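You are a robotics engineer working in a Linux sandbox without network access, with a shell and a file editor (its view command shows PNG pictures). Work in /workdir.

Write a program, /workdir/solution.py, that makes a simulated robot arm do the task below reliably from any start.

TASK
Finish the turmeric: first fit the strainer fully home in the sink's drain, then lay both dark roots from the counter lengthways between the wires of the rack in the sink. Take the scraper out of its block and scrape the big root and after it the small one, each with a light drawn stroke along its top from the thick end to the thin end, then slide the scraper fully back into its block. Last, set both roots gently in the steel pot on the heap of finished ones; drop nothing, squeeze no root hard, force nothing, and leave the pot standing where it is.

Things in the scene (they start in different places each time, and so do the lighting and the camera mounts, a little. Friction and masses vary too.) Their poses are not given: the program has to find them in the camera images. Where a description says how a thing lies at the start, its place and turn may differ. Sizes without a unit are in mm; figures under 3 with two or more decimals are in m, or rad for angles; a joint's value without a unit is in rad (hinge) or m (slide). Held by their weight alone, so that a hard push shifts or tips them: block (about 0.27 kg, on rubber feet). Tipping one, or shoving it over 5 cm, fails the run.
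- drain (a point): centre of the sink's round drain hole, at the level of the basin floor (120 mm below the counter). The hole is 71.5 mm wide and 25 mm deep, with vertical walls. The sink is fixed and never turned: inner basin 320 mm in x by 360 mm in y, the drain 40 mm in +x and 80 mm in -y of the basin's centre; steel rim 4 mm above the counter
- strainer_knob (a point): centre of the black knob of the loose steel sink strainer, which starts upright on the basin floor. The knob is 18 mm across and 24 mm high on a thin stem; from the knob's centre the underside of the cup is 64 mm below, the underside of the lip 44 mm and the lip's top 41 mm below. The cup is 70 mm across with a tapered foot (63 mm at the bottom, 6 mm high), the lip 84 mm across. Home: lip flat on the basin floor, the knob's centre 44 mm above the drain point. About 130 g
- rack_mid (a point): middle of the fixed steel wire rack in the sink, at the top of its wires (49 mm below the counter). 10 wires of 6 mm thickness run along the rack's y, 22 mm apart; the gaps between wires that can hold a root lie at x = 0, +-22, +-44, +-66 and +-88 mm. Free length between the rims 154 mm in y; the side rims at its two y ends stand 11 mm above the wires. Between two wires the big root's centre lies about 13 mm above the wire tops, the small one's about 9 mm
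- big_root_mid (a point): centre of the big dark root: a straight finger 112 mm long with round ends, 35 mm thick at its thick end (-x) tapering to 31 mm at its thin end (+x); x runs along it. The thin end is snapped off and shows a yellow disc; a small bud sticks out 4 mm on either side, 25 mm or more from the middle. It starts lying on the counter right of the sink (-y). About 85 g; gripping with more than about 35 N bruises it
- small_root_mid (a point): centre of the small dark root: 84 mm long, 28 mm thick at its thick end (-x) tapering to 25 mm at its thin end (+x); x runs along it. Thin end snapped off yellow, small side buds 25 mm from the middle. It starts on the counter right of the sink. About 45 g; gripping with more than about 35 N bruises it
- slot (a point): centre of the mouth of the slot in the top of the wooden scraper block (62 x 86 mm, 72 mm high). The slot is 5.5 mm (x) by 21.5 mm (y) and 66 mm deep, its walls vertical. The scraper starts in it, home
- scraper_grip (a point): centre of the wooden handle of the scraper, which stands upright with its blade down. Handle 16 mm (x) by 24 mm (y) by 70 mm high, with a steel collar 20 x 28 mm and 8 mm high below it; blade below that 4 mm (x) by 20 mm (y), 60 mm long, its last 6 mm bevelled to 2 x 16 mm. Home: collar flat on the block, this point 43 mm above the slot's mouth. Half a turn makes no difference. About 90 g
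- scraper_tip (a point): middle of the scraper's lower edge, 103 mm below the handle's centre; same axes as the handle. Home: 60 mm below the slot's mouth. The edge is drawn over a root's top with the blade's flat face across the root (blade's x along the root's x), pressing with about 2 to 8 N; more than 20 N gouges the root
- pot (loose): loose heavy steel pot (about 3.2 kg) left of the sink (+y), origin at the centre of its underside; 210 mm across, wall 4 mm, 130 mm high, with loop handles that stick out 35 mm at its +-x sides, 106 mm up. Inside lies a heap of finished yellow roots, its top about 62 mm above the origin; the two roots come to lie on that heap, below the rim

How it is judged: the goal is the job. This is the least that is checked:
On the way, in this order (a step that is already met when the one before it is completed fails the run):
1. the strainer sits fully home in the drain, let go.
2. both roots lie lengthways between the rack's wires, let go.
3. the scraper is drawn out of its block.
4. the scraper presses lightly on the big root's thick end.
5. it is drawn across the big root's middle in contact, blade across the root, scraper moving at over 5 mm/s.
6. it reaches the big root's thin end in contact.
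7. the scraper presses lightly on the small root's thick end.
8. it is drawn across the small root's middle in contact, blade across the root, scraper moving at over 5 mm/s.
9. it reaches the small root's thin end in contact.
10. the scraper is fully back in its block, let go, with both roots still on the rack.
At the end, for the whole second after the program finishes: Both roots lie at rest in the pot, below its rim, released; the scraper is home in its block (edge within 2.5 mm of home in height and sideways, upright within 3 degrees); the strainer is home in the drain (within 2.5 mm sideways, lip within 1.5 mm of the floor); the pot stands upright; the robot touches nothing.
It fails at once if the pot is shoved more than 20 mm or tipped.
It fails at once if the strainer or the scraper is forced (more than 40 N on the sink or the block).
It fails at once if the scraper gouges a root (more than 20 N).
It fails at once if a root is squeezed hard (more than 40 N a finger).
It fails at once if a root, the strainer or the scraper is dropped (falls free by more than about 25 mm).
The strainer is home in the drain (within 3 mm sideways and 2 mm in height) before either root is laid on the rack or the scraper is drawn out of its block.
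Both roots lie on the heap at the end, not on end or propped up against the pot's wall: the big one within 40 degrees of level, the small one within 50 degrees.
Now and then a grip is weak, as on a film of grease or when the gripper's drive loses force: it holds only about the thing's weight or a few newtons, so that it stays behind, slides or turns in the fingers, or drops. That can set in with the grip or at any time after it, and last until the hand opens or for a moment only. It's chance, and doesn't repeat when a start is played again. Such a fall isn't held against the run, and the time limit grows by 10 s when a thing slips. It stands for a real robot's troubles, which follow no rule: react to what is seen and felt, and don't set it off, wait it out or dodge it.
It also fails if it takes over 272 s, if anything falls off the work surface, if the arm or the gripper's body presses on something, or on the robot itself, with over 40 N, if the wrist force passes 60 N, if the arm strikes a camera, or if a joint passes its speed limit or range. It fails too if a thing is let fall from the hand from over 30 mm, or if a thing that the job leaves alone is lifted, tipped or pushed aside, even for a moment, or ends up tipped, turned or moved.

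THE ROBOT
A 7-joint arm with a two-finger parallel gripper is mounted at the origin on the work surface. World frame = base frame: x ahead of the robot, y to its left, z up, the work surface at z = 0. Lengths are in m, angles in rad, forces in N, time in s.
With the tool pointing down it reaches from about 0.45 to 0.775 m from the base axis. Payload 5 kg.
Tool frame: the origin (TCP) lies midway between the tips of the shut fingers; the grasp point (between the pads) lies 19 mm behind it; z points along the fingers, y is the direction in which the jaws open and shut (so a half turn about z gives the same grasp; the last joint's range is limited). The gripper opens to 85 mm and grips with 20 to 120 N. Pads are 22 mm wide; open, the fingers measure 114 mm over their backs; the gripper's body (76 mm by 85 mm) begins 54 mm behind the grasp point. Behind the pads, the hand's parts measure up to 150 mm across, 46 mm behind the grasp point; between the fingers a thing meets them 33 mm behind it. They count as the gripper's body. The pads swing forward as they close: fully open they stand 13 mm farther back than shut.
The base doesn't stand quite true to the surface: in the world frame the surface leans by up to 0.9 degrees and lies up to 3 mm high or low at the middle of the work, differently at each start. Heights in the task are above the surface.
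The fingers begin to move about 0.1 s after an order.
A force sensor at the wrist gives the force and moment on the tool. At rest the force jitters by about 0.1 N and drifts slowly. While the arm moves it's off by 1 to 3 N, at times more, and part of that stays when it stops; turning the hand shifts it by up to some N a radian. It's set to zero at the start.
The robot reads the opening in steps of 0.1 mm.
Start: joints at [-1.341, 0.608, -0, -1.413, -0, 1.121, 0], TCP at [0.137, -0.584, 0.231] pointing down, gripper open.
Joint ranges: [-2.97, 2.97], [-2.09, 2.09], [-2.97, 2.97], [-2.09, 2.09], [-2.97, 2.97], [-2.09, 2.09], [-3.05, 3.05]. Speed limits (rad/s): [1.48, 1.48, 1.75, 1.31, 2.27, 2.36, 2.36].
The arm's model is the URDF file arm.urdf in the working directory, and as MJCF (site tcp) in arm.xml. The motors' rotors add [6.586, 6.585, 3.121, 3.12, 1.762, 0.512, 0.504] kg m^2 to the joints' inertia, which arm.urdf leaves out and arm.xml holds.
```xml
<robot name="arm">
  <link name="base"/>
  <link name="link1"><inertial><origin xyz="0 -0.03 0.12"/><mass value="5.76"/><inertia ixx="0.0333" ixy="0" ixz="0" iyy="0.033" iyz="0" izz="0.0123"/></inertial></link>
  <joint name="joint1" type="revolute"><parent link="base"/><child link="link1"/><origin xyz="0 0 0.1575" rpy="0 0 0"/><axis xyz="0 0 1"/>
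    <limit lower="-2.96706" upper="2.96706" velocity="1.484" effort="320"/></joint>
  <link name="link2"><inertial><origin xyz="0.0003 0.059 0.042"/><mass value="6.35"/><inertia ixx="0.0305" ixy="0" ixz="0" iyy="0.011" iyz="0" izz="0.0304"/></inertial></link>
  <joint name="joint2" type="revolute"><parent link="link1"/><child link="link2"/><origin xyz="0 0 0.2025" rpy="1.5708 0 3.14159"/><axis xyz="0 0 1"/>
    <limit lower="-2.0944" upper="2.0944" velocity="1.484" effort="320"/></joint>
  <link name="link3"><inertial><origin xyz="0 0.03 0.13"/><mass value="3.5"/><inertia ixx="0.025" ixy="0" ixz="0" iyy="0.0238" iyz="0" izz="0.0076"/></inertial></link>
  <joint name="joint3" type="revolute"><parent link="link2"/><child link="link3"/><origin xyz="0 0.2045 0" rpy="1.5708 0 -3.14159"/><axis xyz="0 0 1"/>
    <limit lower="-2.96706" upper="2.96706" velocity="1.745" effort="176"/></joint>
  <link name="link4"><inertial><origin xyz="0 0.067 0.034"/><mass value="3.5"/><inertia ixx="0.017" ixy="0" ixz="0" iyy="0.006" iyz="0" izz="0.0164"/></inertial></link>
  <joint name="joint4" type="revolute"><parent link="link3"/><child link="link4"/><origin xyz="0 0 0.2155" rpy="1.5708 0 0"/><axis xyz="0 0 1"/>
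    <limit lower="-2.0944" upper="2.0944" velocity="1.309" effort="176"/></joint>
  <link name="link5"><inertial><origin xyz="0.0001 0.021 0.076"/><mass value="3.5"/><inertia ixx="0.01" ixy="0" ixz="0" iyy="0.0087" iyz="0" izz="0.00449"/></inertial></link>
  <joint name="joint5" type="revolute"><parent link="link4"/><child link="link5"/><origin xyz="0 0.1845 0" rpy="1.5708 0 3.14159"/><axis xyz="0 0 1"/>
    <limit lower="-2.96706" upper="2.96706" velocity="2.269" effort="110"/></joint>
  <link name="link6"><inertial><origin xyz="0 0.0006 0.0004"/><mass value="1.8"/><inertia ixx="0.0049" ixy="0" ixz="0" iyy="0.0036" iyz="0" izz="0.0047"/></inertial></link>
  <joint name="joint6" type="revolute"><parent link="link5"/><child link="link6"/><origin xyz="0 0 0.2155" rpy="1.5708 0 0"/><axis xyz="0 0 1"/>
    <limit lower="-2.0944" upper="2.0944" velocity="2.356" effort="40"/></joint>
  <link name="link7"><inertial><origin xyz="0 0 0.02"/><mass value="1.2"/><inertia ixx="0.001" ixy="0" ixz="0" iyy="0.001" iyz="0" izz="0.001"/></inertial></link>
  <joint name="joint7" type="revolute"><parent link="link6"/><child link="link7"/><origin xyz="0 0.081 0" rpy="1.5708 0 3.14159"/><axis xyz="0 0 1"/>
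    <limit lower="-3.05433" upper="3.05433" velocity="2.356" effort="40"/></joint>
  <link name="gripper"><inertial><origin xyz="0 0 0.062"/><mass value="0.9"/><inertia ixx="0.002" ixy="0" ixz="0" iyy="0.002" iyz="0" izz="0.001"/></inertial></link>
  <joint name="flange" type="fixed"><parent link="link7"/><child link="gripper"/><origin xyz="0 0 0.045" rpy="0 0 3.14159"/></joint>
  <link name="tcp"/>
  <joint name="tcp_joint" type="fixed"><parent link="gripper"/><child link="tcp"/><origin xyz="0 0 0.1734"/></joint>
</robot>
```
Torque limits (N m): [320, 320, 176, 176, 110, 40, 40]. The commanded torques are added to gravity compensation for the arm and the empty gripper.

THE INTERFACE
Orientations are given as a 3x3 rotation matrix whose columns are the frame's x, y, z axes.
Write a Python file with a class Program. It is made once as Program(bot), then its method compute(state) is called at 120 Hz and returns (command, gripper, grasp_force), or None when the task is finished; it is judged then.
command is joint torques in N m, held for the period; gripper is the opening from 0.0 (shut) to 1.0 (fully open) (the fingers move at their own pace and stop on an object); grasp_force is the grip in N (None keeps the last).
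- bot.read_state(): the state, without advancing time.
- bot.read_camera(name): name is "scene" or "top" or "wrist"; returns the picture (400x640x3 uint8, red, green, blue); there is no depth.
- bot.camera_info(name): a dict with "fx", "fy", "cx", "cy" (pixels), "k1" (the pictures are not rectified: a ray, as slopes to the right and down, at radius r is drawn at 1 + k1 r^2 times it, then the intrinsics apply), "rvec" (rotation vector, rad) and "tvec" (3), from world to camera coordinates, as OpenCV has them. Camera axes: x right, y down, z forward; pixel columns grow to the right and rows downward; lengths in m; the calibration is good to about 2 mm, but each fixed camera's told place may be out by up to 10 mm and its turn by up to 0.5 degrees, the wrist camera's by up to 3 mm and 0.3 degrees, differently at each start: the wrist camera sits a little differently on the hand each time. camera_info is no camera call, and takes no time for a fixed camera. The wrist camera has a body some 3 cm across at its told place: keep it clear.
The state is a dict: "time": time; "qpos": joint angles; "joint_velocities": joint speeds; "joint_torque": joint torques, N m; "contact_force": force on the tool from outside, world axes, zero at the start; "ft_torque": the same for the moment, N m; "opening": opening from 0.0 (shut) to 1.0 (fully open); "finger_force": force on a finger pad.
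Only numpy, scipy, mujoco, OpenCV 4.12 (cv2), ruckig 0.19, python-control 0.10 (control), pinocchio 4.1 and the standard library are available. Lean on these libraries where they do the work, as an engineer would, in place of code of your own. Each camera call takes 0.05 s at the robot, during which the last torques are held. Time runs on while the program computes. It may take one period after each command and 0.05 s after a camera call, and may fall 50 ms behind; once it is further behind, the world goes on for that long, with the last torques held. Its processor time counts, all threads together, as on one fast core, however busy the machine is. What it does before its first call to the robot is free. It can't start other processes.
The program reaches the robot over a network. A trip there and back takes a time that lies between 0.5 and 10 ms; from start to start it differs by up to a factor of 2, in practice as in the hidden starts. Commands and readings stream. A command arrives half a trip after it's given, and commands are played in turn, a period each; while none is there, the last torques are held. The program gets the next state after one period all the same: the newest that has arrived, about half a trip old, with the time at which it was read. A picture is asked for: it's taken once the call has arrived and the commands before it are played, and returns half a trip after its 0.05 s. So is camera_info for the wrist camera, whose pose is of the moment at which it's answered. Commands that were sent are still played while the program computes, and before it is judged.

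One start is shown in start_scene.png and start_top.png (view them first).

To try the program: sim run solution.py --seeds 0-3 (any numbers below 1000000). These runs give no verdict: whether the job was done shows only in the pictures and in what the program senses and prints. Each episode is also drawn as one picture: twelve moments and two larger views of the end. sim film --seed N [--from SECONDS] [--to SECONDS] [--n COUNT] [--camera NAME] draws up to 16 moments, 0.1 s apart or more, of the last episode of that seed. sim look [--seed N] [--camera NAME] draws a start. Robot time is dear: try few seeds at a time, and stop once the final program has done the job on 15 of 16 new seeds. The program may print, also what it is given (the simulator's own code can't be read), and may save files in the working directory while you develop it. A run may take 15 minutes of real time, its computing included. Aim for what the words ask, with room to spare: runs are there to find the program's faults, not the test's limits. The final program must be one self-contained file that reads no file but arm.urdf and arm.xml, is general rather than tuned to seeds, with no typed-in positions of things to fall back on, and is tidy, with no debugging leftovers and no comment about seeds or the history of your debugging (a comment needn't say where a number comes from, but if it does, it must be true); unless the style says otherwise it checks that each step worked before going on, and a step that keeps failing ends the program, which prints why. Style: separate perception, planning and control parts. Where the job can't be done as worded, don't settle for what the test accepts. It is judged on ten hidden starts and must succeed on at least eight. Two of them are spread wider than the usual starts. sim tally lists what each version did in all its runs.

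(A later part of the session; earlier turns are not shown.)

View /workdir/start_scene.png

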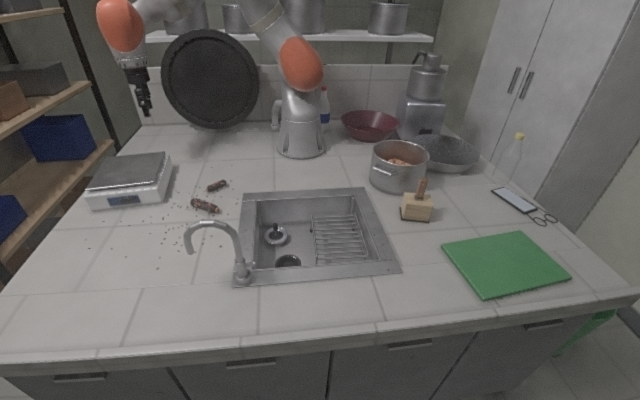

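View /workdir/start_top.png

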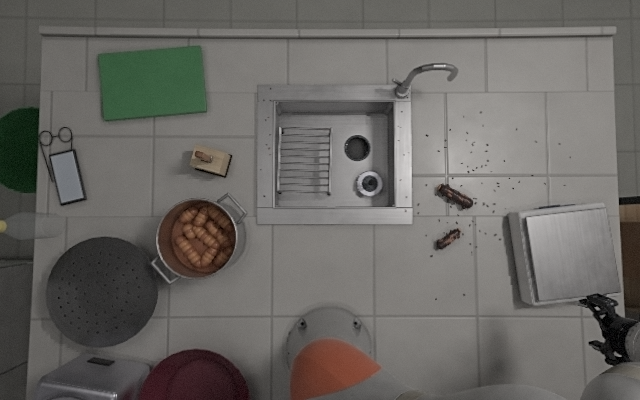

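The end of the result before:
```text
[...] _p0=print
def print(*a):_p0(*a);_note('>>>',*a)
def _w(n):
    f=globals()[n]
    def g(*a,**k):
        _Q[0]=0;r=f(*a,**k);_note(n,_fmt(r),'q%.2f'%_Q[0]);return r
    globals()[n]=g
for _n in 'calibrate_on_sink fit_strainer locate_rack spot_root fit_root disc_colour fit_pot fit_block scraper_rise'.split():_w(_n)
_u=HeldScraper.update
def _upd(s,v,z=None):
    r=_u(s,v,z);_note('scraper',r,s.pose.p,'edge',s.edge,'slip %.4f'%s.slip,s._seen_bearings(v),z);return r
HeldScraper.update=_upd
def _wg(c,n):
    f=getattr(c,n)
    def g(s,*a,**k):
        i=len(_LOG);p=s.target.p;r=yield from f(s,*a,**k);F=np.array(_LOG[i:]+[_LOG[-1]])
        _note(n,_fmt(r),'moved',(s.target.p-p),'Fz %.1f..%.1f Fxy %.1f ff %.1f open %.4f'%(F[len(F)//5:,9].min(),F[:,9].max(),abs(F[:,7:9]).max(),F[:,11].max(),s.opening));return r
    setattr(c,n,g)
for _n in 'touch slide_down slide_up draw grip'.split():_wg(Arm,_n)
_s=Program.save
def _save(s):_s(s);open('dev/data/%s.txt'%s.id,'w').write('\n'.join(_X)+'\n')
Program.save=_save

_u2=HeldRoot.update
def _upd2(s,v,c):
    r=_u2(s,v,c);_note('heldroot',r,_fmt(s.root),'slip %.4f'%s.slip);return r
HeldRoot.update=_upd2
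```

View /workdir/pics/film_48_2000.png

```bash
cd /workdir && ls dev/data/8890*; sim film --seed 2000 --from 134 --to 152 --n 16 --camera wrist; cat dev/data/229.txt | sed -n 1,70p; sed -n 1,120p src/1_perc.py; sed -n 340,555p src/1_perc.py
```

```bash
cd /workdir && cat src/2_ctrl.py src/0_head.py
```

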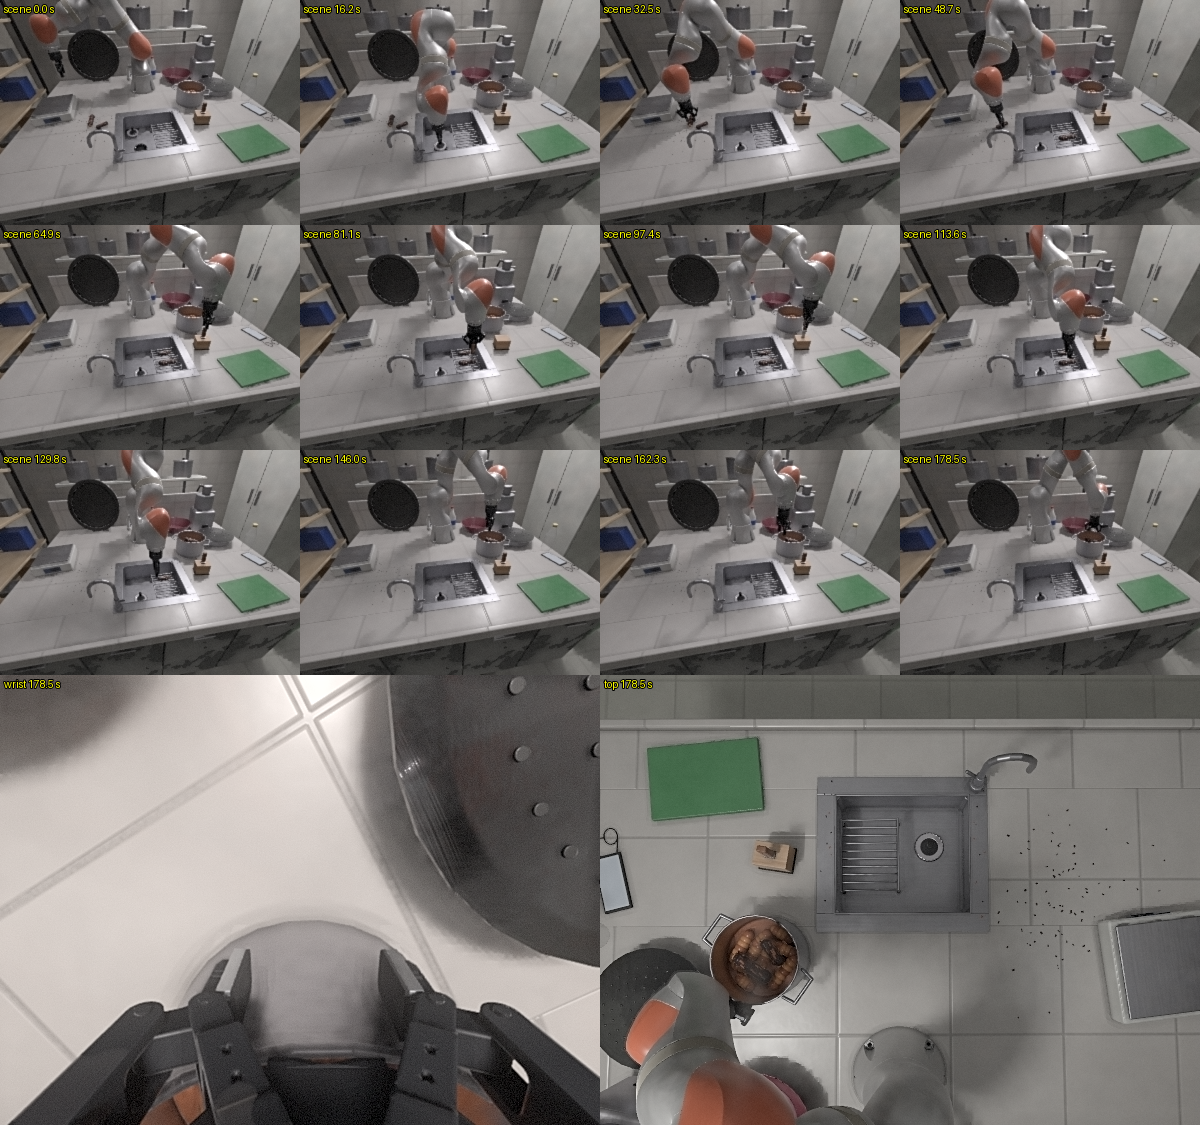

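```text
picture: /workdir/pics/part_4_2000.png
[0.0 v-1] >>> id 229
[0.7 v0] spot_root 0.9431 big c[ 0.456  -0.268   0.0165] a[0.87 0.5  0.  ] q0.00
[0.7 v0] spot_root 0.9240 sma c[ 0.444  -0.403   0.0133] a[-0.94  0.34  0.  ] q0.00
[8.1 v4] calibrate_on_sink P[ 0.6205 -0.0615 -0.1174] yaw0.000 z[-0.004  0.037] P[ 0.4891 -0.0437 -0.0956] yaw0.000 z[-0.004  0.037] P[ 0.0735 -0.0071 -0.1442] yaw1.569 z[-0.292  0.002] q0.97
[11.2 v4] touch True moved [ 0.      0.     -0.0085] Fz -0.3..10.1 Fxy 1.5 ff 6.7 open 0.0000
[13.7 v4] grip None moved [0. 0. 0.] Fz -0.1..6.5 Fxy 1.0 ff 39.5 open 0.0166
[14.3 v5] fit_strainer P[ 0.4899 -0.0436 -0.0882] yaw0.000 z[-0.007  0.008] q0.92
[15.9 v6] fit_strainer P[ 0.6205 -0.0615 -0.0875] yaw0.001 z[-0.033  0.057] q0.95
[19.5 v6] slide_down None moved [-0.      0.     -0.0292] Fz -0.6..9.5 Fxy 1.5 ff 40.2 open 0.0166
[23.4 v8] fit_strainer P[ 0.6208 -0.0615 -0.1169] yaw0.000 z[ 0.022 -0.009] q0.98
[25.7 v10] locate_rack P[ 0.5476  0.1114 -0.0479] yaw-0.030 z[0. 0.] q0.00
[28.7 v12] spot_root 0.8822 big c[ 0.4525 -0.2775  0.0165] a[0.87 0.5  0.  ] q0.00
[28.7 v12] spot_root 0.8863 sma c[ 0.4435 -0.2835  0.0165] a[0.87 0.5  0.  ] q0.00
[28.7 v12] spot_root 0.8822 big c[ 0.4525 -0.2775  0.0165] a[0.87 0.5  0.  ] q0.00
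[28.7 v12] disc_colour 0.0010 q0.00
[28.7 v12] disc_colour 0.0722 q0.00
[28.7 v12] fit_root big c[ 0.4545 -0.2774  0.02  ] a[ 0.89  0.45 -0.  ] q0.87
[31.4 v12] touch False moved [ 0.     0.    -0.022] Fz -0.6..1.1 Fxy 0.6 ff 0.0 open 0.0490
[32.1 v12] grip None moved [0. 0. 0.] Fz -0.3..5.9 Fxy 1.2 ff 24.2 open 0.0325
[33.2 v14] heldroot True big c[ 0.002  0.    -0.012] a[1. 0. 0.] slip 0.0000
[36.0 v15] heldroot True big c[ 0.002  0.    -0.012] a[1. 0. 0.] slip 0.0000
[38.3 v15] slide_down None moved [ 0.0003  0.     -0.0096] Fz -0.4..3.2 Fxy 1.7 ff 24.2 open 0.0325
[41.6 v17] spot_root 0.8834 big c[ 0.5928  0.1081 -0.0334] a[0. 1. 0.] q0.00
[41.6 v17] disc_colour 0.0104 q0.00
[41.6 v17] disc_colour 0.0875 q0.00
[41.6 v17] fit_root big c[ 0.5929  0.1098 -0.033 ] a[0.02 1.   0.  ] q0.81
[44.8 v19] spot_root 0.8803 sma c[ 0.4405 -0.4095  0.0133] a[-0.94  0.34  0.  ] q0.00
[44.8 v19] disc_colour 0.0008 q0.00
[44.8 v19] disc_colour 0.0590 q0.00
[44.8 v19] fit_root sma c[ 0.4396 -0.4088  0.0161] a[-0.93  0.37 -0.  ] q0.86
[49.1 v19] touch False moved [ 0.     0.    -0.022] Fz -0.9..0.7 Fxy 0.7 ff 0.0 open 0.0425
[49.8 v19] grip None moved [0. 0. 0.] Fz -0.5..4.2 Fxy 0.8 ff 23.6 open 0.0258
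[50.7 v20] >>> Setback in laying the roots on the rack: it slipped out of the fingers.
[54.7 v22] spot_root 0.8606 sma c[ 0.4416 -0.4098  0.0161] a[-0.87  0.5   0.  ] q0.00
[54.7 v22] disc_colour 0.0011 q0.00
[54.7 v22] disc_colour 0.0478 q0.00
[54.7 v22] fit_root sma c[ 0.4436 -0.4096  0.0169] a[-0.92  0.39  0.  ] q0.84
[59.1 v22] touch False moved [ 0.     0.    -0.022] Fz -0.3..1.1 Fxy 0.7 ff 0.0 open 0.0425
[59.9 v22] grip None moved [0. 0. 0.] Fz -0.0..4.1 Fxy 0.8 ff 24.0 open 0.0265
[60.8 v23] >>> Setback in laying the roots on the rack: it slipped out of the fingers.
[64.8 v25] spot_root 0.8755 sma c[ 0.4486 -0.4106  0.0169] a[-0.87  0.5   0.  ] q0.00
[64.8 v25] disc_colour 0.0014 q0.00
[64.8 v25] disc_colour 0.0532 q0.00
[64.8 v25] fit_root sma c[ 0.4502 -0.4118  0.0179] a[-0.91  0.41  0.  ] q0.83
[69.2 v25] touch False moved [ 0.     0.    -0.022] Fz -0.6..0.9 Fxy 0.4 ff 0.0 open 0.0425
[69.8 v25] grip None moved [0. 0. 0.] Fz -0.3..3.6 Fxy 0.7 ff 23.8 open 0.0258
[71.0 v27] heldroot True sma c[ 0.002   0.     -0.0087] a[1. 0. 0.] slip 0.0000
[75.1 v28] heldroot True sma c[ 0.002   0.     -0.0087] a[ 1.  0. -0.] slip 0.0000
[77.2 v28] slide_down None moved [ 0.0004  0.0001 -0.0079] Fz -0.2..3.2 Fxy 1.9 ff 23.8 open 0.0258
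[80.4 v30] spot_root 0.9085 big c[ 0.5939  0.1078 -0.033 ] a[0. 1. 0.] q0.00
[80.4 v30] disc_colour 0.0103 q0.00
[80.4 v30] disc_colour 0.0685 q0.00
[80.4 v30] fit_root big c[ 0.5931  0.1098 -0.0331] a[ 0.03  1.   -0.  ] q0.74
[80.4 v30] spot_root 0.8299 sma c[ 0.505   0.1138 -0.0358] a[0. 1. 0.] q0.00
[80.4 v30] disc_colour 0.0085 q0.00
[80.4 v30] disc_colour 0.0557 q0.00
[80.4 v30] fit_root sma c[ 0.505   0.1126 -0.037 ] a[0.04 1.   0.  ] q0.87
[85.7 v34] fit_block P[0.6018 0.3724 0.0741] yaw2.704 z[0. 0.] q0.83
[85.7 v34] scraper_rise -0.0026 q0.64
[88.3 v34] touch False moved [ 0.     0.    -0.006] Fz -0.4..0.5 Fxy 0.6 ff 0.0 open 0.0360
[89.0 v34] grip None moved [0. 0. 0.] Fz -0.3..1.6 Fxy 0.7 ff 58.5 open 0.0153
[89.9 v35] slide_up None moved [ 0.     -0.      0.0131] Fz -2.1..1.6 Fxy 1.0 ff 58.7 open 0.0153
[90.2 v36] scraper True [ 0.     0.    -0.011] edge [0.    0.    0.092] slip 0.0000 [0.363 0.696] None
[92.0 v36] slide_up None moved [0.     0.     0.0572] Fz -1.8..0.1 Fxy 0.8 ff 58.4 open 0.0153
[92.3 v37] scraper True [ 0.     0.    -0.011] edge [0.    0.    0.092] slip 0.0000 [0.364 0.696] None
[94.9 v38] scraper True [ 0.     0.    -0.011] edge [0.    0.    0.092] slip 0.0000 [0.362 0.697] None
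[96.8 v38] touch False moved [ 0.     0.    -0.033] Fz -0.3..1.1 Fxy 0.8 ff 58.4 open 0.0153
[98.2 v38] touch True moved [ 0.      0.     -0.0069] Fz -0.1..2.7 Fxy 0.4 ff 58.8 open 0.0153
[103.9 v38] draw 1.0000 moved [ 0.0024  0.0802 -0.0047] Fz 2.7..6.1 Fxy 1.8 ff 59.2 open 0.0153
[104.6 v39] scraper True [ 0.     0.    -0.011] edge [0.    0.    0.092] slip 0.0000 [0.363 0.697] None
# ======================================================================================
# Perception
# ======================================================================================

def sample(image, uv):
    """Bilinear samples of an image at an array of pixel positions."""
    grid = np.float32(uv).reshape(-1, uv.shape[-2], 2)
    values = cv2.remap(image, grid, None, cv2.INTER_LINEAR, borderMode=cv2.BORDER_REPLICATE)
    return values.reshape(uv.shape[:-1])


def level_grid(centre, half_x, half_y, step, yaw=0.0):
    """Points of a level grid, indexed [x, y]."""
    x, y = np.meshgrid(np.arange(-half_x, half_x + step / 2, step),
                       np.arange(-half_y, half_y + step / 2, step), indexing="ij")
    return centre + x[..., None] * direction(yaw) + y[..., None] * direction(yaw + np.pi / 2)


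class View:
    """A picture with its camera's lens and pose; tool and opening only for the wrist."""

    def __init__(self, image, lens, camera, tool=None, opening=None):
        self.image, self.lens, self.camera = image, lens, camera
        self.tool, self.opening = tool, opening

    def project(self, points, camera=None):
        local = (camera or self.camera).local(points)
        depth = np.maximum(local[..., 2], 0.01)
        x, y = local[..., 0] / depth, local[..., 1] / depth
        lens = self.lens
        gain = 1 + lens["k1"] * np.minimum(x * x + y * y, 3.0)
        return np.stack([lens["fx"] * gain * x + lens["cx"],
                         lens["fy"] * gain * y + lens["cy"]], axis=-1)

    @cached_property
    def _colour(self):
        return cv2.GaussianBlur(np.float32(self.image), (0, 0), 0.8)

    @cached_property
    def _sum(self):
        return cv2.transform(self._colour, np.ones((1, 3))) + np.float32(15)

    @cached_property
    def shade(self):
        """Log brightness, whose edges do not depend on the light's strength."""
        return np.log(self._sum)

    def _chroma(self, first, second):
        """Difference of two colour channels, less the tint that the light gives to greys."""
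        chroma = (self._colour[..., first] - self._colour[..., second]) / self._sum
        sparse = chroma[::6, ::6]
        greys = sparse[(self._sum[::6, ::6] > 200) & (np.abs(sparse) < 0.04)]
        return chroma - (np.median(greys) if greys.size else 0)

    @cached_property
    def red(self):
        return self._chroma(0, 1) * (self._sum > 70)

    @cached_property
    def yellow(self):
        return self._chroma(1, 2) * (self._sum > 70)

    @cached_property
    def warm(self):
        """1 on roots, wood and the pot's inside, 0 on steel, tiles and shadows."""
        return np.clip((self.red - 0.008) / 0.024, 0, 1)

    @cached_property
    def swarthy(self):
        """1 on a root seen from afar on the counter, even if glare washes its colour out."""
        ground = cv2.morphologyEx(self.shade, cv2.MORPH_CLOSE, np.ones((25, 25), np.uint8))
        dark = np.clip((ground - self.shade - 0.1) / 0.2, 0, 1)
        tinted = np.clip((self.red - 0.003) / 0.014, 0, 1)
        return dark * tinted

    @cached_property
    def dull(self):
        """1 on a dark root, 0 on the yellow inside of the pot."""
        stained = self.yellow[self.red > 0.06]
        heap = np.float32(max(np.median(stained) if stained.size else 0, 0.03))
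        dull = np.clip((0.8 - self.yellow / heap) / 0.24, 0, 1)
        speck = cv2.getStructuringElement(cv2.MORPH_ELLIPSE, (19, 19))
        return cv2.morphologyEx(dull, cv2.MORPH_CLOSE, speck)

    @cached_property
    def wood(self):
        """1 on the block and the scraper's handle, 0 on the counter and dark roots."""
        return self.warm * np.clip((self.yellow - 0.01) / 0.02, 0, 1)

    @cached_property
    def handle(self):
        """1 on the scraper's handle, which is redder than the block."""
        return self.wood * np.clip((self.red - self.yellow - 0.008) / 0.02, 0, 1)

    @cached_property
    def clear(self):
        """1 where the picture shows the scene, 0 on the hand and on the border."""
        mask = np.zeros(self.image.shape[:2], np.uint8)
        mask[3:-3, 3:-3] = 1
        if self.tool is not None:
            for part in hand_parts(self.opening):
                corners = np.int32(np.round(self.project(self.tool.apply(part))))
                cv2.fillConvexPoly(mask, cv2.convexHull(corners), 0)
        return np.float32(cv2.erode(mask, np.ones((7, 7), np.uint8)))

    def at(self, channel, points):
        return sample(getattr(self, channel), self.project(points))


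def hand_parts(opening):
    """Corners of convex pieces that cover the gripper, in the tool frame; pads first."""
    half = opening / 2
    tip = -0.013 * (opening / FULL_OPENING) ** 2.7

    def section(depth, inner, outer, z):
        return np.array(list(product((-depth, depth), (inner, outer), (z,))))

    sections = [section(0.011, half, half + 0.008, tip),
                section(0.012, half, half + 0.015, tip - 0.036),
                section(0.019, half, half + 0.033, tip - 0.048),
                   key=lambda comb: comb[0])

    # The rack can only stand in the half of the basin that the drain leaves free.
    middle = basin + (0, BASIN_HALF[1] / 2, -RACK_DEPTH - WIRE_RADIUS)
    _, yaw, middle = best_wires(middle, np.linspace(-0.18, 0.18, 13), 0.045)
    _, _, middle = best_comb(middle + RACK_RIM * UP, yaw, 1, (0.09, 0.115),
                             (-RACK_HALF_LENGTH, RACK_HALF_LENGTH))
    fine = yaw + np.linspace(-0.03, 0.03, 7)
    score, yaw, middle = best_wires(middle - RACK_RIM * UP, fine, 0.068)
    if score < 0.01:
        raise StepFailed("the rack was not recognised")
    return Pose(middle + WIRE_RADIUS * UP, turn(yaw * UP))


# ---- Coloured things, roughly ----

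def find_patch(views, channel, centre, reach, size, ruled_out=None):
    """Best place and direction, in a level square, for a coloured oblong of a given size.

    ruled_out(view, points) marks lines of sight that belong to other things.
    Returns a score of at most 1, the centre and the long axis.
    """
    step, rim = 0.003, 0.014
    grid = level_grid(centre, reach, reach, step)
    total = count = 0
    for view in views:
        seen = view.at("clear", grid)
        own = 1 if ruled_out is None else ~ruled_out(view, grid)
        total, count = total + view.at(channel, grid) * seen * own, count + seen
    mask = np.float32(total / np.maximum(count, 1))
    span = step * np.ceil((np.hypot(*size) / 2 + rim) / step)
    offsets = level_grid(np.zeros(3), span, span, step)
    found = []
    for yaw in np.linspace(0, np.pi, 18, endpoint=False):
        outside = (np.abs(offsets @ turn(yaw * UP))[..., :2] - np.divide(size, 2)).max(axis=-1)
        body, border = outside < 0, (outside > 0.005) & (outside < rim)
        score = cv2.filter2D(mask, -1, body / body.sum() - 0.7 * border / border.sum(),
                             borderType=cv2.BORDER_CONSTANT)
        best = np.unravel_index(score.argmax(), score.shape)
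        found.append((score[best], grid[best], direction(yaw)))
    return max(found, key=lambda patch: patch[0])


def sighted_through_pot(view, points, pot, margin):
    rays = points - view.camera.p
    at_rim = view.camera.p + rays * (pot[2] - view.camera.p[2]) / rays[..., 2:]
    return np.linalg.norm(at_rim - pot, axis=-1) < POT_INNER_RADIUS + margin


def sighted_on_roots(view, points, roots):
    mask = np.zeros(view.image.shape[:2], np.uint8)
    for root in roots:
        cv2.fillConvexPoly(mask, cv2.convexHull(np.int32(root_outline(view, root, 0.002).uv)), 1)
    return sample(mask, view.project(points)) > 0


def spot_pot(top, basin):
    """Rough centre of the pot's rim: the warm disc of its size left of the sink."""
    step = 0.004
    grid = level_grid(np.array([0.42, basin[1] + 0.42, basin[2] + POT_HEIGHT]), 0.42, 0.34, step)
    stained = top.at("warm", grid)
    distance = np.linalg.norm(level_grid(np.zeros(3), 0.12, 0.12, step), axis=-1)
    disc = distance < POT_INNER_RADIUS
    kernel = (1.0 * disc - (~disc & (distance < 0.12))) / disc.sum()
    score = cv2.filter2D(stained, -1, kernel, borderType=cv2.BORDER_CONSTANT)
    if score.max() < 0.5:
        raise StepFailed("the pot is not to be seen")
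    return grid[np.unravel_index(score.argmax(), score.shape)]


def spot_block(views, around, reach, pot):
    """Rough pose of the slot: the patch of wood of the block's size outside the pot."""
    score, centre, axis = find_patch(
        views, "warm", around, reach, 2 * BLOCK_HALF[1::-1],
        lambda view, points: sighted_through_pot(view, points, pot, 0.015))
    if score < 0.3:
        raise StepFailed("the scraper's block is not to be seen")
    return Pose(centre, turn((heading(axis) + np.pi / 2) * UP))


# ---- Roots ----

def root_outline(view, root, swell=0.0, channel="warm"):
    """Silhouette of a tapered rod with round ends."""
    arc = np.linspace(-np.pi / 2, np.pi / 2, 13)[:, None]
    points, outward = [], []
    for end, radius, sign in ((root.thick_end, root.thick_radius + swell, -1),
                              (root.thin_end, root.thin_radius + swell, 1)):
        sight = end - view.camera.p
        sine = min(radius / np.linalg.norm(sight), 0.9)
        sight = unit(sight)
        ahead = unit(root.axis - (root.axis @ sight) * sight)
        rim = sign * np.cos(arc) * ahead + np.sin(arc) * np.cross(sight, ahead)
        outward.append(np.sqrt(1 - sine ** 2) * rim - sine * sight)
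        points.append(end + radius * outward[-1])
    along = np.linspace(0.05, 0.95, 18)[:, None]
    for side in (0, -1):
        points.append((1 - along) * points[0][side] + along * points[1][side])
        outward.append((1 - along) * outward[0][side] + along * outward[1][side])
    visible = np.ones(2 * len(arc) + 2 * len(along), bool)
    visible[len(arc):2 * len(arc)] = np.abs(arc[:, 0]) < 0.3   # the snapped end is not round
    return outline(view, channel, np.vstack(points), np.vstack(outward), visible)


def spot_root(views, root, around, reach, others, pot, channel="warm"):
    """Score and rough pose of a root lying at the level of a point near it."""
    def ruled_out(view, points):
        if channel == "dull":
            elsewhere = ~sighted_through_pot(view, points, pot, -0.004)
        else:
            elsewhere = sighted_through_pot(view, points, pot, 0.015)
            elsewhere |= cv2.blur(view.at("wood", points), (7, 7)) > 0.7
        return elsewhere | sighted_on_roots(view, points, others)

    size = (root.length - 0.006, 2 * root.radius)
    score, centre, axis = find_patch(views, channel, around, reach, size, ruled_out)
    return score, root.at(centre, axis)


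def disc_colour(views, root, sign):
    """How yellow one end of a root is."""
    side = unit(np.cross(UP, root.axis))
    points = np.array([[root.centre + sign * (root.length / 2 + a) * root.axis + b * side
                        for b in np.linspace(-0.006, 0.006, 7)]
                       for a in np.linspace(-0.004, 0.004, 9)])
    return np.mean([view.at("yellow", points).mean(axis=1).max() for view in views])


def fit_root(views, root, channel="warm"):
    """Pose of a root from two views above it, or None; the yellow disc tells the thin end."""
    def fit(start, reaches):
        def model(x):
            # The skin is knobbly, so its size is left loose and depth comes from parallax.
            shape = Root(root.name, root.length + x[5], root.thick_radius + x[6],
                         root.thin_radius + x[7], x[:3], direction(x[3], x[4]))
            return [root_outline(view, shape, channel=channel) for view in views]

        x, quality = fit_outlines(
            model, np.r_[start.centre, heading(start.axis), np.arcsin(start.axis[2]), 0, 0, 0],
            [0.02] * 3 + [0.3] * 2 + [0.001] * 3, reaches, tolerance=2.5)
        return root.at(x[:3], direction(x[3], x[4])), quality

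    found, _ = fit(root, (16, 10, 5))
    if disc_colour(views, found, -1) > disc_colour(views, found, 1):
        found = found.at(found.centre, -found.axis)
    found, quality = fit(found, (4, 3))
    if abs(found.axis[2]) < 0.14:   # a slight slope is within the noise of the fit
        found = found.at(found.centre, unit(found.axis * (1, 1, 0)))
    return found if quality > 0.45 else None


def slipped(x, pivot):
    """A slide (x, z) between the pads and a turn about a point there, in the tool frame."""
    swing = turn(x[2] * EY)
    return Pose(pivot - swing @ pivot + (x[0], 0, x[1]), swing)


class HeldRoot:
    """Follows a root's pose in the tool frame by the yellow marks on its skin and its outline."""

    def __init__(self, view, root):
        self.first = self.root = root
        top = unit(root.axis * root.axis[2] - UP)
        arch = [np.cos(a) * top + np.sin(a) * EY for a in np.linspace(-0.9, 0.9, 13)]
        self.skin = (root.spine(44)[2:-2, None] + root.radius * np.array(arch)).reshape(-1, 3)
        self.skin = self.skin[view.at("clear", view.tool.apply(self.skin)) > 0.5]
        marks = view.at("yellow", view.tool.apply(self.skin))
        self.marks = marks - marks.mean()

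    def update(self, view, channel):
        """Returns whether the root is still between the fingers."""
        def match(x):
            slip = view.tool @ slipped(x, self.first.centre)
            marks = view.at("yellow", slip.apply(self.skin))
            return np.mean(marks * self.marks) / (marks.std() * self.marks.std() + 2e-5)

        def contrast(x):
            line = root_outline(view, self.first.moved(view.tool @ slipped(x, self.first.centre)))
            uv = np.stack([line.uv - 8 * line.normal, line.uv + 6 * line.normal])
            inside, outside = sample(getattr(view, channel), uv)
            seen = sample(view.clear, uv).min(axis=0)
            return (inside - outside) @ seen / (seen.sum() + 4)

        def unlikeness(x):
            return np.abs(x) @ (10, 8, 0.2) - match(x) - (0.6 * contrast(x) if far_off else 0)

        start = np.zeros(3)
        far_off = match(start) < 0.5
        if far_off:
            start = min(product(np.linspace(-0.008, 0.008, 3), (0, 0.004, 0.008),
                                np.linspace(-1, 1, 21)), key=unlikeness)
        simplex = start + np.vstack([np.zeros(3), np.diag([0.002, 0.002, 0.06])])
        best = minimize(unlikeness, start, method="Nelder-Mead",
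                        options={"initial_simplex": simplex, "maxfev": 60})
        self.root = self.first.moved(slipped(best.x, self.first.centre))
        return best.fun < -0.15

    @property
    def slip(self):
        """How far an end has moved in the hand since the root was gripped."""
        return np.linalg.norm(self.root.spine(2) - self.first.spine(2), axis=1).max()


# ---- Pot, block and scraper ----

def fit_pot(view, rough):
    """Centre of the pot's rim."""
    x, quality = fit_outlines(
        lambda x: [circle_outline(view, "warm", Pose(x, np.eye(3)), POT_INNER_RADIUS)],
        rough, [0.03, 0.03, 0.002], (35, 12, 5), tolerance=3)
    if quality < 0.5:
        raise StepFailed("the pot's rim was not recognised")
    return x


def fit_block(views, rough):
ls: cannot access 'dev/data/8890*': No such file or directory
```

```text
# ======================================================================================
# Control
# ======================================================================================

JOINT_SPEED = 0.7 * np.array([1.48, 1.48, 1.75, 1.31, 2.27, 2.36, 2.36])
JOINT_ACCELERATION = np.array([3.0, 3.0, 3.0, 3.0, 5.0, 5.0, 7.0])
JOINT_MARGIN = 0.05
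DRIVEN = [0, 1, 3, 4, 5, 6]   # joint 3 stays at zero, which keeps the elbow up
BANDWIDTH = 20.0              # rad/s
YIELDING = 1 / 700            # m/s of setpoint motion per N of force error


def path_between(start, end):
    """Pose as a function of 0..1: straight if short, else an arc round the base.

    The hand's turn is counted from the arm's own heading, so the last joint stays in range.
    """
    def coordinates(pose):
        axis = np.cross(-UP, pose.R[:, 2])
        lean = unit(axis) * np.arctan2(np.linalg.norm(axis), -pose.R[2, 2])
        yaw = wrap(heading(turn(-lean) @ pose.R[:, 0]) - heading(pose.p))
        return np.r_[pose.p, np.hypot(*pose.p[:2]), heading(pose.p), yaw, lean]

    a, b = coordinates(start), coordinates(end)

    def pose_at(s):
        c = a + s * (b - a)
        p = c[:3] if abs(b[4] - a[4]) < 0.3 else c[3] * direction(c[4]) + c[2] * UP
        return Pose(p, turn(c[6:]) @ pointing_down(c[4] + c[5]))

    return pose_at


class Model:
    """Kinematics and dynamics of the arm."""

    def __init__(self):
        self.model = mujoco.MjModel.from_xml_path("arm.xml")
        self.model.opt.gravity[:] = 0   # the robot compensates gravity itself
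        self.data = mujoco.MjData(self.model)
        self.limits = self.model.jnt_range[:, 1] - JOINT_MARGIN

    def forward(self, q):
        self.data.qpos[:] = q
        mujoco.mj_kinematics(self.model, self.data)
        site = self.data.site("tcp")
        return Pose(site.xpos.copy(), site.xmat.reshape(3, 3).copy())

    def inverse(self, pose, q, iterations):
        q, jacobian = q.copy(), np.zeros((6, 7))
        for _ in range(iterations):
            now = self.forward(q)
            mujoco.mj_comPos(self.model, self.data)
            mujoco.mj_jacSite(self.model, self.data, jacobian[:3], jacobian[3:], 0)
            error = np.r_[pose.p - now.p, Rotation.from_matrix(pose.R @ now.R.T).as_rotvec()]
            step = np.linalg.lstsq(jacobian[:, DRIVEN], error, rcond=1e-3)[0]
            q[DRIVEN] += step / max(1.0, np.abs(step).max() / 0.4)
        return q

    def solve(self, pose):
        """Joints for a pose, or None if it is out of reach or near a singularity."""
        bearing = heading(pose.p)
        guess = np.array([bearing, 0.7, 0, -1.5, 0, 0.94, wrap(bearing - heading(pose.R[:, 0]))])
        q = self.inverse(pose, guess, 7)
        reached = np.linalg.norm(self.forward(q).p - pose.p) < 1e-4
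        usable = np.all(np.abs(q) < self.limits) and q[3] < -0.35 and q[5] > 0.25
        return q if reached and usable else None

    def torque(self, q, velocity, acceleration):
        self.data.qpos[:], self.data.qvel[:], self.data.qacc[:] = q, velocity, acceleration
        mujoco.mj_inverse(self.model, self.data)
        return self.data.qfrc_inverse.copy()


class Arm:
    """Tracks a tool setpoint by computed torque and offers motions that move the setpoint."""

    def __init__(self, state):
        self.model = Model()
        self.state = state
        self.q = np.array(state["qpos"])
        self.q_speed = np.zeros(7)
        self.integral = np.zeros(7)
        self.target = self.model.forward(self.q)
        self.velocity = np.zeros(3)
        self.raw_force = np.zeros(3)
        self.raw_calm_force = np.zeros(3)
        self.force_zero = np.zeros(3)
        self.finger_order = FULL_OPENING
        self.grip_force = 20.0
        self.held_width = None
        self.slipping = False   # set once the load is seen to slide; it is then carried gently
        self.coasting = False

    @property
    def pose(self):
        return self.model.forward(self.state["qpos"])

    @property
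    def opening(self):
        return np.clip(self.state["opening"], 0, 1) * FULL_OPENING

    @property
    def force(self):
        return self.raw_force - self.force_zero

    @property
    def calm_force(self):
        """The force, smoothed enough to be fed back in hard contact."""
        return self.raw_calm_force - self.force_zero

    @property
    def grip_lost(self):
        return self.held_width is not None and self.opening < self.held_width - 0.007

    @property
    def grip_weak(self):
        return self.state["finger_force"] < 0.5 * self.grip_force

    def sense(self, state):
        self.state = state
        self.raw_force += 0.35 * (state["contact_force"] - self.raw_force)
        self.raw_calm_force += 0.14 * (state["contact_force"] - self.raw_calm_force)

    def command(self):
        error = self.q - 0.5 * DT * self.q_speed - self.state["qpos"]
        speed_error = self.q_speed - self.state["joint_velocities"]
        q = self.model.inverse(self.target, self.q, 2)
        speed = (q - self.q) / DT
        acceleration = self.integral.copy()
        if not self.velocity.any():   # while feeling, this term would pass force noise on
            acceleration += (speed - self.q_speed) / DT
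        self.q, self.q_speed = q, speed
        if not self.coasting:
            acceleration += BANDWIDTH ** 2 * error + 1.6 * BANDWIDTH * speed_error
            self.integral += 4 * DT * BANDWIDTH ** 2 * np.clip(error, -0.002, 0.002)
        torque = self.model.torque(q, speed, acceleration)
        return torque, self.finger_order / FULL_OPENING, self.grip_force

    # ---- Standing still ----

    def wait(self, seconds):
        for _ in range(round(seconds / DT)):
            yield

    def steady(self):
        """Come to rest and end on a torque free of feedback noise, which is safe to hold."""
        yield from self.wait(0.3)
        self.coasting = True
        yield
        self.coasting = False

    def tare(self):
        yield from self.wait(0.1)
        readings = []
        for _ in self.wait(0.15):
            readings.append(self.state["contact_force"])
            yield
        self.force_zero = np.mean(readings, axis=0)

    def check_grip(self):
        if self.grip_lost:
            self.held_width = None
            raise StepFailed("it slipped out of the fingers")

    # ---- Free motion ----

    def move(self, goal, speed=0.4, acceleration=1.2):
        """Go to a pose; stops early if the hand meets something or loses its load."""
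        if self.held_width and (self.slipping or self.grip_weak):
            acceleration = min(acceleration, 0.4)
        path = path_between(self.target, goal)
        count = 6
        poses = [path(s) for s in np.linspace(0, 1, count + 1)]
        joints = [self.q]
        for pose in poses[1:]:
            joints.append(self.model.inverse(pose, joints[-1], 4))
        if (np.any(np.abs(joints) > self.model.limits + 0.6 * JOINT_MARGIN)
                or np.linalg.norm(self.model.forward(joints[-1]).p - goal.p) > 1e-3):
            raise StepFailed("a place is out of the arm's reach")
        joint_rate = count * np.abs(np.diff(joints, axis=0)).max(axis=0) + 1e-3
        length = np.linalg.norm(np.diff([p.p for p in poses], axis=0), axis=1).sum() + 1e-3
        timing, now = ruckig.Ruckig(1, DT), ruckig.InputParameter(1)
        ahead = ruckig.OutputParameter(1)
        now.current_position, now.target_position = [0.0], [1.0]
        now.max_velocity = [min(speed / length, *(JOINT_SPEED / joint_rate))]
        now.max_acceleration = [min(acceleration / length, *(JOINT_ACCELERATION / joint_rate))]
        now.max_jerk = [now.max_acceleration[0] / 0.1]
        start_force, bumped = self.raw_calm_force.copy(), False
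        allowed_force = 14 + 4 * min(joint_rate[6] + joint_rate[0], 3)
        result = ruckig.Result.Working
        while result == ruckig.Result.Working:
            push = self.raw_force - start_force
            against = -push @ unit(goal.p - self.target.p)
            bumped |= max(against, np.linalg.norm(push) - 12) > allowed_force
            if bumped or self.grip_lost:
                now.control_interface = ruckig.ControlInterface.Velocity
            result = timing.update(now, ahead)
            ahead.pass_to_input(now)
            self.target = path(ahead.new_position[0])
            yield
        self.check_grip()
        if bumped:
            raise StepFailed("the hand met something on its way")

    # ---- Motion by feel; the force must have been tared ----

    def glide(self, velocity):
        """One period of setpoint motion that eases toward a velocity."""
        change = velocity - self.velocity
        self.velocity = self.velocity + unit(change) * min(np.linalg.norm(change), 0.5 * DT)
        self.target = self.target.shifted(self.velocity * DT)
        yield

    def halt(self):
        while np.linalg.norm(self.velocity) > 1e-6:
            yield from self.glide(np.zeros(3))

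    def sideways_give(self):
        """Level velocity that relieves a sideways force."""
        force = self.calm_force * (1, 1, 0)
        return unit(force) * np.clip(np.linalg.norm(force) - 0.7, 0, 6) * YIELDING

    def touch(self, distance, speed, threshold=2.0, way=-UP):
        """Advance until something pushes back; returns whether it did."""
        start, felt = self.target.p, 0
        while felt < 2 and (left := distance - (self.target.p - start) @ way) > 1e-4:
            felt = felt + 1 if -self.force @ way > threshold else 0
            yield from self.glide(way * min(speed, np.sqrt(0.6 * left)))
        yield from self.halt()
        return felt >= 2

    def slide_down(self, lowest, force, speed):
        """Sink, giving way sideways, until the force holds the tool up or it is at lowest."""
        stalled = 0.0
        for _ in self.wait(3 + 3 * (self.target.p[2] - lowest) / speed):
            if stalled > 0.25 or self.target.p[2] <= lowest or self.grip_lost:
                break
            push = self.calm_force[2]
            free = np.clip(1.5 - max(push, self.force[2]), 0, 1)
            rate = (force - push) * YIELDING + speed * free
            stalled = max(0.0, stalled + (DT if push > 0.7 * force else -DT))
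            yield from self.glide(self.sideways_give() - np.clip(rate, -speed, speed) * UP)
        yield from self.halt()

    def slide_up(self, distance, speed):
        """Rise, giving way sideways."""
        top = self.target.p[2] + distance
        while self.target.p[2] < top and self.force[2] > -10:
            yield from self.glide(self.sideways_give() + speed * UP)
        yield from self.halt()
        self.check_grip()
        if self.target.p[2] < top:
            raise StepFailed("it is stuck")

    def draw(self, way, distance, force, speed):
        """Press down with a steady force and draw along; returns the share drawn in contact."""
        start, contact = self.target.p, []
        for _ in self.wait(0.4):
            yield from self.glide((self.calm_force[2] - force) * YIELDING * UP)
        for _ in self.wait(3 * distance / speed):
            gone = self.target.p - start
            if gone @ way > distance or gone[2] < -0.010 or np.linalg.norm(self.force) > 14:
                break
            excess = self.calm_force[2] - force
            contact.append(self.calm_force[2] > 1.5)
            pace = speed * np.clip(1.5 - abs(excess) / 2, 0.6, 1)
            yield from self.glide(pace * way + 1.5 * excess * YIELDING * UP)
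        yield from self.halt()
        return np.mean(contact) if (self.target.p - start) @ way > distance else 0.0

    # ---- Gripper ----

    def _fingers_stop(self):
        yield from self.wait(0.15)
        for _ in range(20):
            before = self.opening
            yield from self.wait(0.08)
            if abs(self.opening - before) < 0.00015:
                break

    def spread(self, opening):
        self.held_width, self.finger_order = None, opening
        yield from self._fingers_stop()

    def grip(self, width, force):
        """Close gently on something of about this width."""
        self.grip_force, self.slipping = force, False
        while self.finger_order > width - 0.005:
            self.finger_order -= 0.05 * DT
            yield
        yield from self.spread(0.0)
        if abs(self.opening - width) > 0.006:
            found = self.opening
            yield from self.spread(max(width, found) + 0.015)
            raise StepFailed(f"the fingers closed to {found * 1e3:.0f} mm, not {width * 1e3:.0f}")
        self.held_width = self.opening

    def release(self, gap):
        """Open slowly, so that the thing settles between the pads."""
        self.held_width, self.finger_order = None, self.opening
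        goal = self.opening + gap
        while self.finger_order < goal:
            self.finger_order += 0.025 * DT
            yield
        yield from self.spread(goal)
        if self.opening < goal - 0.002:   # the fingers' backs have met something; do not wedge them
            yield from self.spread(self.opening - 0.001)


class Cameras:
    """Takes pictures with the arm at rest and keeps the wrist camera's mount."""

    def __init__(self, bot, arm):
        self.bot, self.arm = bot, arm
        self.wrist_lens = bot.camera_info("wrist")
        self.mount = arm.pose.inverse() @ self._pose(self.wrist_lens)

    @staticmethod
    def _pose(info):
        return Pose(np.array(info["tvec"]), turn(info["rvec"])).inverse()

    def fixed(self, name):
        yield from self.arm.steady()
        info = self.bot.camera_info(name)
        return View(self.bot.read_camera(name), info, self._pose(info))

    def wrist(self):
        yield from self.arm.steady()
        tool = self.arm.pose
        return View(self.bot.read_camera("wrist"), self.wrist_lens, tool @ self.mount,
                    tool, self.arm.opening)


"""Finish the turmeric: seat the strainer, rack and scrape two roots, and pot them.

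The file has three parts. Perception turns pictures into poses, control turns
motions into torques, and planning chooses the motions and checks each step.
Whatever takes robot time is a generator that yields once per control period.
"""
from dataclasses import dataclass, replace
from functools import cached_property
from itertools import product

import cv2
import mujoco
import numpy as np
import ruckig
from scipy.ndimage import gaussian_filter1d, minimum_filter1d
from scipy.optimize import least_squares, minimize
from scipy.spatial.transform import Rotation

cv2.setNumThreads(1)

DT = 1 / 120
EX, EY, UP = np.eye(3)

# Sizes of the things, in m.
BASIN_HALF = np.array([0.160, 0.180])
BASIN_DEPTH = 0.120
SINK_RIM = 0.004
DRAIN_IN_BASIN = np.array([0.040, -0.080, -BASIN_DEPTH])
FLANGE_RADIUS = 0.0433       # the dark ring round the drain hole
FLANGE_HEIGHT = 0.0012
LIP_RADIUS = 0.042
SIEVE_RADIUS = 0.0254        # the dark disc inside the strainer's lip
LIP_THICKNESS = 0.003
CUP_DEPTH = 0.020
KNOB_OVER_LIP = 0.041
KNOB_WIDTH = 0.018
KNOB_HEIGHT = 0.024
RACK_DEPTH = 0.049
WIRE_RADIUS = 0.003
WIRE_PITCH = 0.022
WIRE_COUNT = 10
RACK_HALF_LENGTH = 0.080     # to the axes of the side rims
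RACK_RIM = 0.011
BLOCK_HALF = np.array([0.031, 0.043, 0.036])
HANDLE_HALF = np.array([0.008, 0.012, 0.035])
HANDLE_OVER_SLOT = 0.043
HANDLE_TO_EDGE = 0.103
POT_INNER_RADIUS = 0.101
POT_HEIGHT = 0.130
HEAP_HEIGHT = 0.062
FULL_OPENING = 0.085
GRASP_POINT = np.array([0.0, 0.0, -0.019])   # in the tool frame


class StepFailed(Exception):
    """A step did not work; it may be tried again."""


class JobFailed(Exception):
    """A step keeps failing, or cannot be mended."""


def unit(v):
    return v / np.maximum(np.linalg.norm(v, axis=-1, keepdims=True), 1e-12)


def wrap(angle):
    return (angle + np.pi) % (2 * np.pi) - np.pi


def heading(v):
    return np.arctan2(v[1], v[0])


def direction(yaw, pitch=0.0):
    return np.array([np.cos(yaw) * np.cos(pitch), np.sin(yaw) * np.cos(pitch), np.sin(pitch)])


def turn(rotvec):
    return cv2.Rodrigues(np.asarray(rotvec, float))[0]


def pointing_down(yaw):
    """Tool axes with the fingers straight down and x, the camera's side, toward yaw."""
    return turn(yaw * UP) @ np.diag([1.0, -1.0, -1.0])


@dataclass(frozen=True)
class Pose:
    p: np.ndarray
    R: np.ndarray

    def __matmul__(self, other):
        return Pose(self.p + self.R @ other.p, self.R @ other.R)

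    def inverse(self):
        return Pose(-self.R.T @ self.p, self.R.T)

    def apply(self, points):
        return np.asarray(points) @ self.R.T + self.p

    def local(self, points):
        return (np.asarray(points) - self.p) @ self.R

    def shifted(self, offset):
        return Pose(self.p + offset, self.R)

    def at_height(self, z):
        return self.shifted((z - self.p[2]) * UP)


@dataclass(frozen=True)
class Root:
    """A root's size and, once seen, its centre and its axis from thick end to thin end."""
    name: str
    length: float
    thick_radius: float
    thin_radius: float
    centre: np.ndarray = None
    axis: np.ndarray = None

    @property
    def radius(self):
        return (self.thick_radius + self.thin_radius) / 2

    @property
    def thick_end(self):
        """Centre of the rounding at the thick end."""
        return self.centre - (self.length / 2 - self.thick_radius) * self.axis

    @property
    def thin_end(self):
        return self.centre + (self.length / 2 - self.thin_radius) * self.axis

    def at(self, centre, axis):
        return replace(self, centre=centre, axis=axis)

    def moved(self, pose):
        return self.at(pose.apply(self.centre), pose.R @ self.axis)

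    def spine(self, count=7):
        return np.linspace(self.thick_end, self.thin_end, count)


BIG_ROOT = Root("big root", 0.112, 0.0175, 0.0155)
SMALL_ROOT = Root("small root", 0.084, 0.014, 0.0125)
```

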